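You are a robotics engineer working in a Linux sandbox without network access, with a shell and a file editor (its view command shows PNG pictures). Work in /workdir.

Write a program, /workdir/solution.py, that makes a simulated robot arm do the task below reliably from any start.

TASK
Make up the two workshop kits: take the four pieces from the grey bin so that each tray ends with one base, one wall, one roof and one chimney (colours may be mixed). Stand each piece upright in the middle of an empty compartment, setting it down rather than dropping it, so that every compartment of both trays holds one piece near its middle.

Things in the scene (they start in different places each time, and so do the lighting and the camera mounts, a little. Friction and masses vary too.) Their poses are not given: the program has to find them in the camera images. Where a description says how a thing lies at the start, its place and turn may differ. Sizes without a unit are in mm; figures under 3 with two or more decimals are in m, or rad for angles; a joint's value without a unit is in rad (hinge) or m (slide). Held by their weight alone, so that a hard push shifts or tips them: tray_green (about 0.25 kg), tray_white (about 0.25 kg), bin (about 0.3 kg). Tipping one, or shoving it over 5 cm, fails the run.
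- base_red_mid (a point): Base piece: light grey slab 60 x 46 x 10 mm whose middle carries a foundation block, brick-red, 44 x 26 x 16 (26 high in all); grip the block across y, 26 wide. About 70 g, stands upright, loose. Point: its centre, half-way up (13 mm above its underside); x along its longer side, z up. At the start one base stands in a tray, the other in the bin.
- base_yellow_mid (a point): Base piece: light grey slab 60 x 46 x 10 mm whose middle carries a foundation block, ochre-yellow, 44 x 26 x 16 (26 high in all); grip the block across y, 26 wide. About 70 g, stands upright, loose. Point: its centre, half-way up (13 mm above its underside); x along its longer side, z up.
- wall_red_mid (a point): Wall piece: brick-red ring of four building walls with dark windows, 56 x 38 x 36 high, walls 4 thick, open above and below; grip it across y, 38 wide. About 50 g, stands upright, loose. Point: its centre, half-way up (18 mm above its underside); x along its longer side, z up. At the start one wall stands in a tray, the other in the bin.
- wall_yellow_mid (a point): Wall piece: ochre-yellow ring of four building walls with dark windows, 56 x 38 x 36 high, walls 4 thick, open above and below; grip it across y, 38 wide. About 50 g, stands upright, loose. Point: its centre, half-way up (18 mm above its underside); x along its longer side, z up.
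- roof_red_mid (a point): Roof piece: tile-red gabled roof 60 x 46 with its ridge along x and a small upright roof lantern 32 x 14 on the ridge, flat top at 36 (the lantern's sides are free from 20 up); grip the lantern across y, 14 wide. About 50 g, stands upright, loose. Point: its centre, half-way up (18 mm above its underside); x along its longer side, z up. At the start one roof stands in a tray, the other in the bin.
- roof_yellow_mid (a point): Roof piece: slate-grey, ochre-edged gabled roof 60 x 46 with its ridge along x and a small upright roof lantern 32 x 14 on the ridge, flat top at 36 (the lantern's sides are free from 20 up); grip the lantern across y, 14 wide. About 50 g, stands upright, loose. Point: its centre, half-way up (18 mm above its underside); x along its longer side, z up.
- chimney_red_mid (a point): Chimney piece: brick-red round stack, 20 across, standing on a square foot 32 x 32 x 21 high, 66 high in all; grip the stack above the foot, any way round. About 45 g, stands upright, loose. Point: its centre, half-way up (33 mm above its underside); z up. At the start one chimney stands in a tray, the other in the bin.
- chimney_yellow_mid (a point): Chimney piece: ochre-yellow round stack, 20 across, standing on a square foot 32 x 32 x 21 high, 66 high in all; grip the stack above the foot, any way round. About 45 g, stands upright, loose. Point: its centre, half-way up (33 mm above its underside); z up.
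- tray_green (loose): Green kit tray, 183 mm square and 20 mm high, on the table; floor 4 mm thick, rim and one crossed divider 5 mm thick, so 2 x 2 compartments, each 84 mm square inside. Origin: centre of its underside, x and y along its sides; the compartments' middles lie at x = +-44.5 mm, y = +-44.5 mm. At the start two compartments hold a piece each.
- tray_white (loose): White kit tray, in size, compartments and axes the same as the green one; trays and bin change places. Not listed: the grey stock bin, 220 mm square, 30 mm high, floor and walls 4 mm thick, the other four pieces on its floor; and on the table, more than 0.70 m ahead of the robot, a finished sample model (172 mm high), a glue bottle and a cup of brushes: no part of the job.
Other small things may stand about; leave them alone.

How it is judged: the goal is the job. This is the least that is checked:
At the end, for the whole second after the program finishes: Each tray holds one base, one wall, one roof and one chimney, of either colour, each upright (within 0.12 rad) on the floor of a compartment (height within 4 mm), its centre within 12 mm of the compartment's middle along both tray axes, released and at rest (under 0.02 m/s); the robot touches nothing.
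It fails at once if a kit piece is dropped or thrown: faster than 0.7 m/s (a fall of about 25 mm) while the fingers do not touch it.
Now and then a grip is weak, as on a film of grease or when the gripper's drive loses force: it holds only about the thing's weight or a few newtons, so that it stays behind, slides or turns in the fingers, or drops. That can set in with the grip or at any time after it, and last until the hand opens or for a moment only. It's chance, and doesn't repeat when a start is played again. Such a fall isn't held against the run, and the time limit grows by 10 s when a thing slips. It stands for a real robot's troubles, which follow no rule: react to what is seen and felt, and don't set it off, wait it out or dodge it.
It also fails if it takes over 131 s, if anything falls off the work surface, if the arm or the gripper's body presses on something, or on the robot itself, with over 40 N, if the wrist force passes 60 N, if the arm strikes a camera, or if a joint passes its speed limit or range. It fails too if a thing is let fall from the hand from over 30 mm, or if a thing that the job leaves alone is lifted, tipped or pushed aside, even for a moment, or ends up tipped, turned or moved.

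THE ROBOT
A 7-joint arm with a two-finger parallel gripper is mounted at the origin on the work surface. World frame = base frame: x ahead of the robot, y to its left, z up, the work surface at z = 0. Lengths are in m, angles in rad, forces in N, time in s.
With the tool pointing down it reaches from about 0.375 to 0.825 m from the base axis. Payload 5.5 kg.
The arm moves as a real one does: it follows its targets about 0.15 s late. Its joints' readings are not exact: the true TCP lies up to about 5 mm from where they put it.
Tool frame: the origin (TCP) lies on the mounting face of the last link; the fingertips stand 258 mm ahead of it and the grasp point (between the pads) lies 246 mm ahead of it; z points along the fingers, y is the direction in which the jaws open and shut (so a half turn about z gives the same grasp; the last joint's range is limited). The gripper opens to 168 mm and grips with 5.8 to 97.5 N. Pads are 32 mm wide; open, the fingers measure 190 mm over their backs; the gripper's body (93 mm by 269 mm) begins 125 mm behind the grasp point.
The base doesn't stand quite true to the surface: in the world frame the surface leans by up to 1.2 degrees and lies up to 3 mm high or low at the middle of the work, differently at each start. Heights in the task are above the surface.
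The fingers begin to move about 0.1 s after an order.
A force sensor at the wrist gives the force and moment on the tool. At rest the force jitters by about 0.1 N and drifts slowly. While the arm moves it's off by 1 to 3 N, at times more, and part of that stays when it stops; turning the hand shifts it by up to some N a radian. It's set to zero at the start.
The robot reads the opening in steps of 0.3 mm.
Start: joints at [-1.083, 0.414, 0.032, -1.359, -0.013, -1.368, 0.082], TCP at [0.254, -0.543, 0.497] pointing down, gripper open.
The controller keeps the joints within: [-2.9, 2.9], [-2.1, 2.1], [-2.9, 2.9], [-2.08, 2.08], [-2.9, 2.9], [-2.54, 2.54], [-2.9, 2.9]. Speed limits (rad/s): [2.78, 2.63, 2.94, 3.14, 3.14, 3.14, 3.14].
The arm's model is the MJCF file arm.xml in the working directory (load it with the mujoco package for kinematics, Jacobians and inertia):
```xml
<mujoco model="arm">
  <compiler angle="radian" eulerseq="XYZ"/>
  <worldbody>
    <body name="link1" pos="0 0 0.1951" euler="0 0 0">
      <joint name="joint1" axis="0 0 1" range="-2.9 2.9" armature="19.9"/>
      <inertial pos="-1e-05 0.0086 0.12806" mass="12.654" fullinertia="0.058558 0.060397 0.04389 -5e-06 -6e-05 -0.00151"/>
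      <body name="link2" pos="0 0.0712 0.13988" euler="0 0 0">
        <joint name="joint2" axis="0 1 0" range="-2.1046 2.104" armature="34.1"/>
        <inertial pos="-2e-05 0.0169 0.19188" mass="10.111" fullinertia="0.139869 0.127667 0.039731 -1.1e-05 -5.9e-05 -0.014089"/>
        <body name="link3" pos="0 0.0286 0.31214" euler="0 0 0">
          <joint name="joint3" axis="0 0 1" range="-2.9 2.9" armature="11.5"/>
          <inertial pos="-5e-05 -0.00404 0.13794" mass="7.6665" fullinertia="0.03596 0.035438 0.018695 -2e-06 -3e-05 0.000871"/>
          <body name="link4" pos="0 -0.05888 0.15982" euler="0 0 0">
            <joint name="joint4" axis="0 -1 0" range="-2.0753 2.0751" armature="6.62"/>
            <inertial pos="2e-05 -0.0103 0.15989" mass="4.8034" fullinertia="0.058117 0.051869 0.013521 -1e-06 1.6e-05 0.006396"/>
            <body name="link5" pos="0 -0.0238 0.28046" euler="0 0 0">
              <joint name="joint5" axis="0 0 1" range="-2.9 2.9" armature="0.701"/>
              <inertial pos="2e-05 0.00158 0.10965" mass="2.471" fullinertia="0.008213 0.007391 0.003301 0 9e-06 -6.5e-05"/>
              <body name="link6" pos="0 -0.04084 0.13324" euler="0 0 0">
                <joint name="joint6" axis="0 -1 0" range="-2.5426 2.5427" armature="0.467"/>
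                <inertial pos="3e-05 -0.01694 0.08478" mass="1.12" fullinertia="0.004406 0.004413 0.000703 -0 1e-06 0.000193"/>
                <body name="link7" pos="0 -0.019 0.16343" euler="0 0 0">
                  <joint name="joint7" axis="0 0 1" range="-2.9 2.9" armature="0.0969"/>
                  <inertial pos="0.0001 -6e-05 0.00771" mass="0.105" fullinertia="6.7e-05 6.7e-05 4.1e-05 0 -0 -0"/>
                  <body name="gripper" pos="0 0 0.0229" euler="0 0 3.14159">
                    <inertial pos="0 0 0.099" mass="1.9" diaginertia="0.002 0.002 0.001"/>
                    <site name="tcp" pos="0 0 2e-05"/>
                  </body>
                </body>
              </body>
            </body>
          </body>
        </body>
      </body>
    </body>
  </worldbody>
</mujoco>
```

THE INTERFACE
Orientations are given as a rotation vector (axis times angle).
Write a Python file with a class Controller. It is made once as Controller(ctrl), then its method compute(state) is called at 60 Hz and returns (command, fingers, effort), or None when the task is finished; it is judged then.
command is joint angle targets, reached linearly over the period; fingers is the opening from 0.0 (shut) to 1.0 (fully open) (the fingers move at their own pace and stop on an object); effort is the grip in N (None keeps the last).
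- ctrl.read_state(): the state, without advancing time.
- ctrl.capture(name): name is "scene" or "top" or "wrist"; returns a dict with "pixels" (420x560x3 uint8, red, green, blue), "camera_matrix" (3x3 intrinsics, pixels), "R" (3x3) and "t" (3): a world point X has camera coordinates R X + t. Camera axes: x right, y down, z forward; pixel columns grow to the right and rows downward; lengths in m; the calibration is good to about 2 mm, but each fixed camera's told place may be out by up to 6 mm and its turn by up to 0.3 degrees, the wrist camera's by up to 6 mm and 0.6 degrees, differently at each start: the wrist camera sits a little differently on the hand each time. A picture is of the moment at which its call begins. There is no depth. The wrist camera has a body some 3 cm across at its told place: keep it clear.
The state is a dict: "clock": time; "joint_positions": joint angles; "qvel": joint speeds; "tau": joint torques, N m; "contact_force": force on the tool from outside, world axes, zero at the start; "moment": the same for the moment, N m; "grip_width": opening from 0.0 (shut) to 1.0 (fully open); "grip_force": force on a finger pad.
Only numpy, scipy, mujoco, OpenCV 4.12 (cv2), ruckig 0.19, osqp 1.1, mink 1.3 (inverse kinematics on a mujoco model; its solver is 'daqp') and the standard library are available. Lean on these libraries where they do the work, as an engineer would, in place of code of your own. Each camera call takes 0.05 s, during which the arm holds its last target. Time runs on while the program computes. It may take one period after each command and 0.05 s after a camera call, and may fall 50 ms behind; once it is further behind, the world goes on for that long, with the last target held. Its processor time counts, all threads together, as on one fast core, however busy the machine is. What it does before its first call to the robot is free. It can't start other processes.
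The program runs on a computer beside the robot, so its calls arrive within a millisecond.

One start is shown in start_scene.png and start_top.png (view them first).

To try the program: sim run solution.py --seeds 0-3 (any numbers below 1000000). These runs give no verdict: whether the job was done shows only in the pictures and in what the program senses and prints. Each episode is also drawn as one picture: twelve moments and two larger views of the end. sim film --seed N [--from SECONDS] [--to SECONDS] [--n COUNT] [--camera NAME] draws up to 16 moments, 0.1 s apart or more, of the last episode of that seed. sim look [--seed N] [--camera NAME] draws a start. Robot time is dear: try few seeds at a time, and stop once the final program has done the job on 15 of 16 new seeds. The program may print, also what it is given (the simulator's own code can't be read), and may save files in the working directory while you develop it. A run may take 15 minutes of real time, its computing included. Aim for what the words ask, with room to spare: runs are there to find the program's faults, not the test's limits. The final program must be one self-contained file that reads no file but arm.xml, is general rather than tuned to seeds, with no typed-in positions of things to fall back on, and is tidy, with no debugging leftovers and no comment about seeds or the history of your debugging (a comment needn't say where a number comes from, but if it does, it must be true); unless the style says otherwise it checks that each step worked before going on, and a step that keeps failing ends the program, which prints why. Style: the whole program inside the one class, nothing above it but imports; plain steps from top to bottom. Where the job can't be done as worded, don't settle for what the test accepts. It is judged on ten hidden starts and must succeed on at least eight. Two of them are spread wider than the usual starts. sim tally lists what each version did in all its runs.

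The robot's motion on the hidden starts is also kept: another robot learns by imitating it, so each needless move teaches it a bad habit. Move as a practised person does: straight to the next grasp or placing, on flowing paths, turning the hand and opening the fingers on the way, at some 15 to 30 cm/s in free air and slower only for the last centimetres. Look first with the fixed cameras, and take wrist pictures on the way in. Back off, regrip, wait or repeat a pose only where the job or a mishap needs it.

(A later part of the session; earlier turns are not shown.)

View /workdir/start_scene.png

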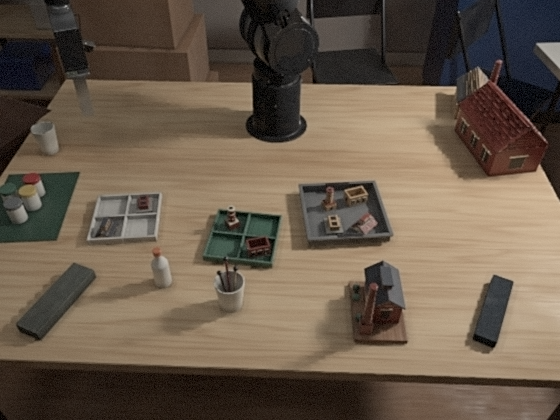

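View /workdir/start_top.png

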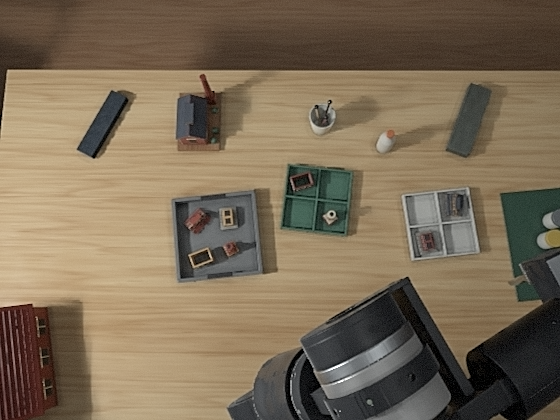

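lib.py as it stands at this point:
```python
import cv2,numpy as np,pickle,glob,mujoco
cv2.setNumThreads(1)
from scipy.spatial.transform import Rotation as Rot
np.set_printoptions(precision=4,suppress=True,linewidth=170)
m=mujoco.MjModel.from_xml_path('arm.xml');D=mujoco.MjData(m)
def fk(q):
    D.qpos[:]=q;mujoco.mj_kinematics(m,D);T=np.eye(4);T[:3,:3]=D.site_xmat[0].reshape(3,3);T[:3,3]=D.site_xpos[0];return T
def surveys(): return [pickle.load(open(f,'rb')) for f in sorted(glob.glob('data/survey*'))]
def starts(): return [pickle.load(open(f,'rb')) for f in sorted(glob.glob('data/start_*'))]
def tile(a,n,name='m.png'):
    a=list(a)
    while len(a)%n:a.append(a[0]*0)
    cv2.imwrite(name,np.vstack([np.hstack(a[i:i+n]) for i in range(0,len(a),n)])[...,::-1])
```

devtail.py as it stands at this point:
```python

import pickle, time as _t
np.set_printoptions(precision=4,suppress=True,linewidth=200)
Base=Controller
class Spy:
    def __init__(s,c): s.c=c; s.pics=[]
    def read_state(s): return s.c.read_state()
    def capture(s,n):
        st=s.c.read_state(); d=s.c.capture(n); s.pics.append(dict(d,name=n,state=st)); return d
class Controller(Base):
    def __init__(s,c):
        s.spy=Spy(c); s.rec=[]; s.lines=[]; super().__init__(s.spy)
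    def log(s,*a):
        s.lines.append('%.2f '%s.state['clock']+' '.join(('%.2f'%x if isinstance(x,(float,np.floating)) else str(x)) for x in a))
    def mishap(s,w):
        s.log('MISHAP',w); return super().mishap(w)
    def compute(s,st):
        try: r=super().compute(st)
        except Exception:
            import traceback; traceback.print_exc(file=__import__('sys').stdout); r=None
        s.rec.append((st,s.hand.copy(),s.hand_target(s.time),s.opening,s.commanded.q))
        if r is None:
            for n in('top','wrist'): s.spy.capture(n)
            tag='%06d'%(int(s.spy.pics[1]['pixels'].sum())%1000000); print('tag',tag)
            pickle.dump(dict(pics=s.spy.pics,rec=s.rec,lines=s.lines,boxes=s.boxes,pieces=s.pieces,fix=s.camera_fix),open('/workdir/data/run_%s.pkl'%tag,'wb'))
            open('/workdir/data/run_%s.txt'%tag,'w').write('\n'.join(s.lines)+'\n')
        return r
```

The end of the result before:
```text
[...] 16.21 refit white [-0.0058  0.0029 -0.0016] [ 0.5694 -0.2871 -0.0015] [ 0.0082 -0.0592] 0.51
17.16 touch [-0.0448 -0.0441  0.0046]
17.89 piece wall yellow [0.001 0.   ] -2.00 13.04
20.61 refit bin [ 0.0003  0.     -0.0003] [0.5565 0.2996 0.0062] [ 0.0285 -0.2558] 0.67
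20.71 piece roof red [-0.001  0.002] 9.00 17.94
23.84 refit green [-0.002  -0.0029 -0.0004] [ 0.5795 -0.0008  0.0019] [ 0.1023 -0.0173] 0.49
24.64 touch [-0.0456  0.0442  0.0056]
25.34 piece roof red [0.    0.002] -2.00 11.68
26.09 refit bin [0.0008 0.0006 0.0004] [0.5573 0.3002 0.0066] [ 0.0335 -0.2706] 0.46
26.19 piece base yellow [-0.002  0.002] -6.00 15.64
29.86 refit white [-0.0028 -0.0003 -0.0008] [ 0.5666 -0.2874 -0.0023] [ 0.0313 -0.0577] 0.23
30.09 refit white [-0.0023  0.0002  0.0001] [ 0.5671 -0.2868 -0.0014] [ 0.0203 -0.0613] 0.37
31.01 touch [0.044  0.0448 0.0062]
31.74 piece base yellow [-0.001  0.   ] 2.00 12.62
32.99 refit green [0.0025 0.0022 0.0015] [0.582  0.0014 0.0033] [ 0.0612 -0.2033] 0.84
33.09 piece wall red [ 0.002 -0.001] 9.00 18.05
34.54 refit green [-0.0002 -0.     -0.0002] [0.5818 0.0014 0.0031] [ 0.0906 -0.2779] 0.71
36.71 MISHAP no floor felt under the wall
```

View /workdir/pics/film_38_0.png

```bash
cd /workdir; cat > show.py <<'E'
from lib import *
import sys
r=pickle.load(open('data/run_%s.pkl'%sys.argv[1],'rb'));a=[]
t0,t1=(float(sys.argv[2]),float(sys.argv[3])) if len(sys.argv)>2 else (1,999)
for p in r['pics']:
    if t0<=p['state']['clock']<=t1:
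        im=p['pixels'][:350].copy();cv2.putText(im,'%.1f'%p['state']['clock'],(5,20),0,.7,(255,255,0),2);a.append(im)
tile(a[:16],4)
E
python show.py 682739
cat > tr.py <<'E'
from lib import *
import sys
r=pickle.load(open('data/run_%s.pkl'%sys.argv[1],'rb'))
for st,h,g,o,q in r['rec'][::int(sys.argv[4]) if len(sys.argv)>4 else 2]:
    if float(sys.argv[2])<st['clock']<float(sys.argv[3]): print('%.2f'%st['clock'],(h[:3]*1000).round(1),((g-h)[:3]*1000).round(1),'yaw %.2f'%h[3],st['contact_force'].round(1),'w %.1f %.1f f %.1f'%(o*1000,st['grip_width']*168,st['grip_force']))
E
python tr.py 682739 4.5 7 4;python tr.py 682739 8.7 10;python tr.py 682739 35.4 37 3; python -c "
import pickle
for p in pickle.load(open('data/run_682739.pkl','rb'))['pieces']: print(p.kind,p.box,p.pose[:2,3])"
```

View /workdir/m.png

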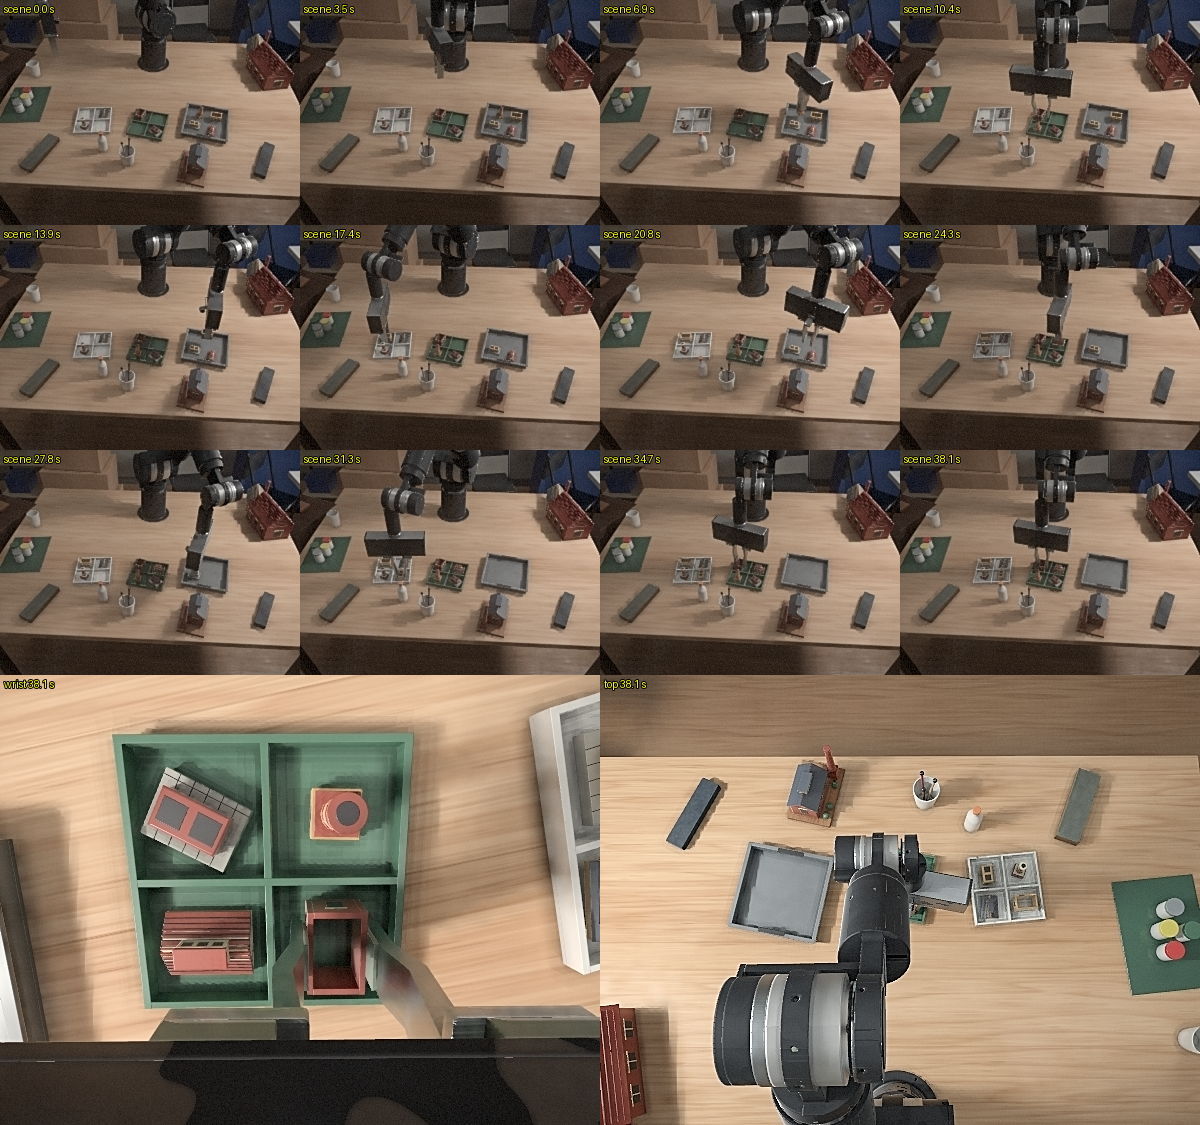

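```text
4.54 [494.5 219.5 141. ] [12.6 33.9 -8.9] yaw -1.24 [ 1.5  1.1 -0.5] w 38.0 37.9 f 0.0
4.61 [500.4 236.5 137.5] [ 9.8 26.7 -7.4] yaw -1.24 [1.8 1.4 0.1] w 38.0 37.9 f 0.0
4.67 [504.6 250.7 134.1] [ 7.7 19.1 -6.5] yaw -1.24 [ 1.1  0.2 -0.3] w 38.0 37.9 f 0.0
4.74 [507.9 261.5 131.1] [ 5.3 11.4 -9. ] yaw -1.24 [1.2 0.8 0.2] w 38.0 37.9 f 0.0
4.86 [510.5 270.6 124.7] [  3.    3.1 -16.1] yaw -1.25 [0.8 0.4 0.8] w 38.0 37.9 f 0.0
4.92 [511.8 272.1 119.3] [  1.6   1.6 -17.8] yaw -1.25 [0.4 0.3 0.7] w 38.0 37.9 f 0.0
4.99 [514.6 273.3 113.3] [ -1.7   0.4 -16.3] yaw -1.25 [2.5 0.4 0.7] w 38.0 37.9 f 0.0
5.06 [514.9 273.  106.3] [ -3.2   0.6 -10.9] yaw -1.25 [ 1.4 -0.5 -0.8] w 38.0 37.9 f 0.0
5.12 [513.4 272.  100.3] [-3.4  1.4 -5. ] yaw -1.23 [-0.3 -0.1 -1.7] w 38.0 37.9 f 0.0
5.19 [511.7 271.   96.7] [-3.6  2.3 -1.4] yaw -1.21 [ 0.3 -1.  -1.3] w 38.0 37.9 f 0.0
5.26 [510.  270.2  94.7] [-3.5  3.   0.6] yaw -1.17 [ 0.7 -0.8  0.1] w 38.0 37.9 f 0.0
5.33 [507.9 270.3  93.3] [-2.5  2.8  2. ] yaw -1.13 [-0.2  0.1 -1.2] w 38.0 37.9 f 0.0
5.39 [506.  270.5  92.8] [-1.1  2.6  2.1] yaw -1.09 [-0.9  0.9 -0.6] w 38.0 37.9 f 0.0
5.46 [505.1 270.3  93. ] [-0.4  2.8 -0.4] yaw -1.07 [-1.  -0.5  0.2] w 38.0 37.9 f 0.0
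5.53 [504.8 271.   92.7] [-0.   2.1 -5.4] yaw -1.05 [-0.7 -0.6  0.7] w 38.0 37.9 f 0.0
5.59 [505.3 272.7  92. ] [ -0.5   0.4 -11.2] yaw -1.03 [-1.4  0.6  0.9] w 38.0 37.9 f 0.0
5.66 [506.1 273.8  89.8] [ -1.4  -0.7 -15.6] yaw -1.03 [-0.5  0.7  1.5] w 38.0 37.9 f 0.0
5.72 [506.4 273.7  84.9] [ -1.7  -0.6 -17.4] yaw -1.03 [ 0.  -0.4  1.7] w 38.0 37.9 f 0.0
5.79 [505.9 273.2  77.9] [ -1.1  -0.2 -17.1] yaw -1.03 [-0.6 -0.6  0.9] w 38.0 37.9 f 0.0
5.86 [505.1 272.9  70.3] [ -0.4   0.2 -15.9] yaw -1.03 [-0.8 -0.3  0. ] w 38.0 37.9 f 0.0
5.92 [504.6 272.8  62.8] [  0.1   0.3 -13.5] yaw -1.02 [-0.3  0.2  0.7] w 38.0 37.9 f 0.0
5.99 [504.3 272.6  56. ] [ 0.5  0.4 -8.9] yaw -1.02 [-0.2  0.8 -0.4] w 38.0 37.9 f 0.0
6.06 [504.  272.5  50.7] [ 0.8  0.6 -3.9] yaw -1.02 [-0.6  0.3 -1. ] w 38.0 37.9 f 0.0
6.12 [503.7 272.4  47.5] [ 1.   0.7 -0.7] yaw -1.02 [-1.   0.2 -0.9] w 38.0 37.9 f 0.0
6.19 [504.  272.5  46.5] [0.7 0.5 0.3] yaw -1.03 [-0.9 -0.1 -0.5] w 0.0 37.9 f 0.0
6.26 [504.5 272.8  46.5] [0.3 0.3 0.3] yaw -1.03 [-0.9 -0.  -0.1] w 0.0 37.0 f 0.0
6.33 [504.7 273.   46.5] [0.  0.1 0.3] yaw -1.03 [-0.8  0.   0.2] w 0.0 27.5 f 0.0
6.39 [504.8 273.   46.5] [-0.1  0.   0.2] yaw -1.02 [-0.9  0.  -0.3] w 0.0 19.4 f 18.0
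6.46 [504.8 273.   46.5] [-0.1  0.   0.3] yaw -1.02 [-0.8  0.1 -0.4] w 0.0 19.1 f 18.0
6.53 [504.8 273.1  46.5] [-0.1 -0.   1.3] yaw -1.02 [-0.9  0.2 -0.4] w 0.0 19.1 f 18.0
6.59 [504.8 273.1  46.5] [-0.1 -0.1  4.9] yaw -1.02 [-0.8  0.3 -0.4] w 0.0 19.1 f 18.0
6.66 [504.9 273.1  46.6] [-0.1 -0.  11.8] yaw -1.02 [-0.7  0.2 -0.9] w 0.0 19.1 f 18.0
6.72 [503.8 272.4  48.1] [ 1.   0.7 19.7] yaw -1.02 [-0.2  0.2 -1.9] w 0.0 19.1 f 18.0
6.79 [501.8 271.1  53.2] [ 3.   1.9 24.7] yaw -1.02 [-1.8 -0.7 -2.7] w 0.0 19.1 f 18.0
6.86 [502.3 271.4  62.2] [ 2.7  1.  24.5] yaw -1.02 [-0.8 -0.4 -0.8] w 0.0 19.1 f 18.0
6.92 [504.  272.5  73.2] [ 2.  -2.8 19.5] yaw -1.02 [-1.5  0.5  0.5] w 0.0 19.1 f 18.0
6.99 [505.4 273.4  83.7] [ 2.8 -9.8 11.7] yaw -1.02 [-0.5  0.6  1.1] w 0.0 19.1 f 18.0
8.71 [618.6 -50.   75.1] [ -2.1  -0.4 -20.5] yaw -0.20 [-6.2 -2.8  0.6] w 0.0 19.1 f 18.0
8.74 [617.7 -50.2  70.2] [ -1.3  -0.2 -18.6] yaw -0.20 [-5.7 -1.8 -0.3] w 0.0 19.1 f 18.0
8.78 [616.9 -50.4  65.6] [ -0.4   0.  -16.5] yaw -0.20 [-5.2 -1.9 -1. ] w 0.0 19.1 f 18.0
8.81 [616.3 -50.5  61.2] [  0.2   0.2 -14.3] yaw -0.20 [-6.3 -1.7 -1.4] w 0.0 19.1 f 18.0
8.84 [615.9 -50.6  57.3] [  0.5   0.3 -11.8] yaw -0.20 [-6.8 -1.7 -1.5] w 0.0 19.1 f 18.0
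8.88 [615.7 -50.7  53.8] [ 0.8  0.4 -9.3] yaw -0.20 [-6.7 -1.8 -1.9] w 0.0 19.1 f 18.0
8.91 [615.5 -50.9  50.8] [ 1.   0.5 -7. ] yaw -0.20 [-6.5 -2.3 -1.1] w 0.0 19.1 f 18.0
8.94 [615.4 -50.9  48.4] [ 1.   0.5 -5. ] yaw -0.20 [-7.  -2.1 -1.5] w 0.0 19.1 f 18.0
8.97 [615.4 -51.   46.6] [ 1.   0.6 -3.7] yaw -0.20 [-6.4 -2.4 -0.8] w 0.0 19.1 f 18.0
9.01 [615.5 -51.   45.2] [ 0.9  0.6 -2.8] yaw -0.20 [-6.5 -1.9 -0.7] w 0.0 19.1 f 18.0
9.04 [615.7 -50.9  44.3] [ 0.8  0.6 -2.4] yaw -0.20 [-6.7 -2.  -0.6] w 0.0 19.1 f 18.0
9.07 [615.9 -50.9  43.8] [ 0.5  0.6 -2.4] yaw -0.20 [-6.5 -2.1 -0.5] w 0.0 19.1 f 18.0
9.11 [616.2 -50.8  43.3] [ 0.2  0.5 -2.5] yaw -0.20 [-6.6 -1.9 -0.4] w 0.0 19.1 f 18.0
9.14 [616.5 -50.7  43.1] [-0.1  0.4 -2.7] yaw -0.20 [-6.2 -1.7 -0.1] w 0.0 19.1 f 18.0
9.18 [616.8 -50.6  42.8] [-0.3  0.3 -2.9] yaw -0.20 [-6.6 -1.7  2.4] w 0.0 19.1 f 18.0
9.21 [616.9 -50.7  42.6] [-0.4  0.3  0.1] yaw -0.20 [-9.2 -4.6 16. ] w 33.1 19.1 f 18.1
9.24 [616.9 -50.8  42.5] [-0.4  0.4  0.2] yaw -0.20 [-8.9 -3.7 16.5] w 33.1 19.1 f 18.1
9.28 [616.8 -50.8  42.5] [-0.4  0.5  0.2] yaw -0.20 [-8.6 -2.4 13.8] w 33.1 19.1 f 18.1
9.31 [616.9 -50.9  42.5] [-0.4  0.6  0.2] yaw -0.20 [-5.4 -2.   0.4] w 33.1 19.9 f 0.1
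9.34 [616.8 -50.9  42.5] [-0.4  0.5  0.2] yaw -0.20 [-5.5 -1.8  1. ] w 33.1 23.8 f 0.0
9.38 [616.8 -50.8  42.5] [-0.4  0.5  0.2] yaw -0.20 [-6.4 -1.5 -0.3] w 33.1 28.3 f 0.0
9.41 [616.8 -50.8  42.5] [-0.4  0.5  0.3] yaw -0.20 [-6.4 -1.6  0.3] w 33.1 30.9 f 0.0
9.44 [616.8 -50.8  42.5] [-0.4  0.4  0.5] yaw -0.20 [-6.3 -1.7  0.5] w 33.1 32.0 f 0.0
9.47 [616.8 -50.8  42.5] [-0.4  0.4  1.2] yaw -0.20 [-6.3 -1.7  0. ] w 33.1 32.5 f 0.0
9.51 [616.8 -50.7  42.5] [-0.4  0.4  2.6] yaw -0.20 [-6.3 -1.6 -0. ] w 33.1 32.8 f 0.0
9.54 [616.8 -50.7  42.5] [-0.4  0.4  4.8] yaw -0.20 [-6.2 -1.7  0. ] w 33.1 32.8 f 0.0
9.57 [616.8 -50.7  42.5] [-0.4  0.4  7.9] yaw -0.20 [-6.3 -1.7 -0. ] w 33.1 33.1 f 0.0
9.61 [616.8 -50.7  42.5] [-0.4  0.4 11.9] yaw -0.20 [-4.9 -1.9 -0.1] w 33.1 33.1 f 0.0
9.64 [616.  -50.7  42.7] [ 0.4  0.3 16.5] yaw -0.20 [-4.4 -2.4 -0.6] w 33.1 33.1 f 0.0
9.68 [614.4 -50.7  43.5] [ 2.   0.3 21.1] yaw -0.20 [-6.1 -2.3 -1.4] w 33.1 33.1 f 0.0
9.71 [613.  -50.7  45.4] [ 3.4  0.3 25.1] yaw -0.20 [-7.4 -1.8 -2.6] w 33.1 33.1 f 0.0
9.74 [612.3 -50.6  48.4] [ 4.2  0.3 28. ] yaw -0.20 [-7.2 -1.8 -2.4] w 33.1 33.1 f 0.0
9.78 [612.3 -50.7  52.8] [ 4.1  0.3 29.6] yaw -0.20 [-6.9 -1.6 -2.2] w 33.1 33.1 f 0.0
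9.81 [612.9 -50.6  58.1] [ 3.5  0.3 29.9] yaw -0.20 [-6.9 -2.  -1.7] w 33.1 33.1 f 0.0
9.84 [613.8 -50.7  64.2] [ 2.7  0.3 29. ] yaw -0.20 [-6.6 -1.5 -0.3] w 33.1 33.1 f 0.0
9.88 [614.8 -50.7  70.7] [ 1.6  0.3 31.9] yaw -0.20 [-6.6 -1.5  0. ] w 33.1 33.1 f 0.0
9.96 [616.6 -50.7  86.4] [-0.2  0.4 18.4] yaw -0.20 [-7.  -1.7  0.6] w 33.1 33.1 f 0.0
9.99 [617.2 -50.7  91.8] [-0.8  0.4 14.4] yaw -0.20 [-6.7 -0.6  0.4] w 56.0 33.1 f 0.0
35.41 [528.4 -36.1  74.9] [  1.    2.7 -16. ] yaw -0.23 [-7.9 -1.8  0.1] w 0.0 37.9 f 18.0
35.46 [529.5 -34.6  72.4] [ -0.1   1.3 -19.2] yaw -0.22 [-7.8 -2.6  1.1] w 0.0 37.9 f 18.0
35.51 [532.1 -33.1  68.6] [ -2.7  -0.2 -20.6] yaw -0.21 [-5.7 -2.   1.7] w 0.0 37.9 f 18.0
35.56 [533.2 -32.   63.2] [ -3.8  -1.4 -20.2] yaw -0.21 [-4.6 -1.7  0.8] w 0.0 37.9 f 18.0
35.61 [532.5 -31.5  56.7] [ -3.1  -1.8 -18.7] yaw -0.20 [-6.  -1.3  0.1] w 0.0 37.9 f 18.0
35.66 [531.1 -31.8  50.1] [ -1.7  -1.5 -16.5] yaw -0.20 [-6.1 -1.4 -0.4] w 0.0 37.9 f 18.0
35.71 [529.8 -32.6  43.9] [ -0.4  -0.8 -13.8] yaw -0.20 [-6.8 -1.5 -1.2] w 0.0 37.9 f 18.0
35.76 [529.  -33.3  38.5] [  0.4  -0.1 -10.6] yaw -0.20 [-5.7 -1.5 -1.5] w 0.0 37.9 f 18.0
35.81 [528.6 -33.7  33.9] [ 0.8  0.3 -7.2] yaw -0.20 [-5.7 -1.1 -1.6] w 0.0 37.9 f 18.0
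35.86 [528.4 -33.9  30.5] [ 1.   0.6 -4.5] yaw -0.20 [-6.7 -1.5 -1.4] w 0.0 37.9 f 18.0
35.91 [528.4 -33.8  28.2] [ 1.   0.4 -2.9] yaw -0.20 [-6.4 -2.  -1.1] w 0.0 37.9 f 18.0
35.96 [528.7 -33.6  26.8] [ 0.7  0.3 -2.3] yaw -0.20 [-6.4 -1.6 -0.7] w 0.0 37.9 f 18.0
36.01 [529.1 -33.5  26.1] [ 0.2  0.2 -2.3] yaw -0.20 [-6.3 -1.7 -0.3] w 0.0 37.9 f 18.0
36.06 [529.6 -33.5  25.7] [-0.2  0.2 -2.6] yaw -0.20 [-6.1 -1.5 -0. ] w 0.0 37.9 f 18.0
36.11 [529.9 -33.5  25.2] [-0.5  0.2 -3. ] yaw -0.20 [-6.3 -1.7 -0.2] w 0.0 37.9 f 18.0
36.16 [530.1 -33.5  24.7] [-0.7  0.1 -3.1] yaw -0.20 [-6.6 -1.8  2.1] w 0.0 37.9 f 18.0
36.21 [530.1 -33.5  24. ] [-0.7  0.1 -3.2] yaw -0.20 [-6.5 -2.3  2. ] w 0.0 37.9 f 18.0
36.26 [530.  -33.5  23.1] [-0.7  0.2 -3.1] yaw -0.20 [-6.6 -2.   1.8] w 0.0 37.9 f 18.0
36.31 [530.  -33.5  22.3] [-0.6  0.1 -3. ] yaw -0.20 [-6.3 -2.2  2. ] w 0.0 37.9 f 18.0
36.36 [529.9 -33.4  21.3] [-0.5  0.1 -2.8] yaw -0.20 [-6.7 -2.3  1.7] w 0.0 37.9 f 18.0
36.41 [529.7 -33.4  20.4] [-0.3  0.1 -2.7] yaw -0.20 [-6.5 -1.6  1.5] w 0.0 37.9 f 18.0
36.46 [529.6 -33.4  19.5] [-0.2  0.  -2.5] yaw -0.20 [-6.3 -2.1  1.9] w 0.0 37.9 f 18.0
36.51 [529.5 -33.3  18.7] [-0.1  0.  -2. ] yaw -0.20 [-6.  -2.   1.9] w 0.0 37.9 f 18.0
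36.56 [529.4 -33.3  17.9] [-0.   0.  -1.2] yaw -0.20 [-5.9 -2.   1.8] w 0.0 37.9 f 18.0
36.61 [529.4 -33.3  17.3] [-0.   0.  -0.6] yaw -0.20 [-6.1 -1.7  1.6] w 0.0 37.9 f 18.0
36.66 [529.3 -33.3  16.9] [ 0.1 -0.  -0.2] yaw -0.20 [-6.3 -1.8  1.8] w 0.0 37.9 f 18.0
36.71 [529.3 -33.3  16.7] [ 0.1 -0.   0. ] yaw -0.20 [-6.5 -1.8  1.8] w 0.0 37.9 f 18.0
chimney green [ 0.04396887 -0.04469668]
wall white [-0.04375877 -0.04414977]
roof green [-0.04562306  0.04619474]
base white [0.04301236 0.04475188]
chimney white [ 0.0425 -0.04  ]
wall green [-0.048 -0.056]
roof white [-0.0475  0.05  ]
base green [0.04   0.0475]
```

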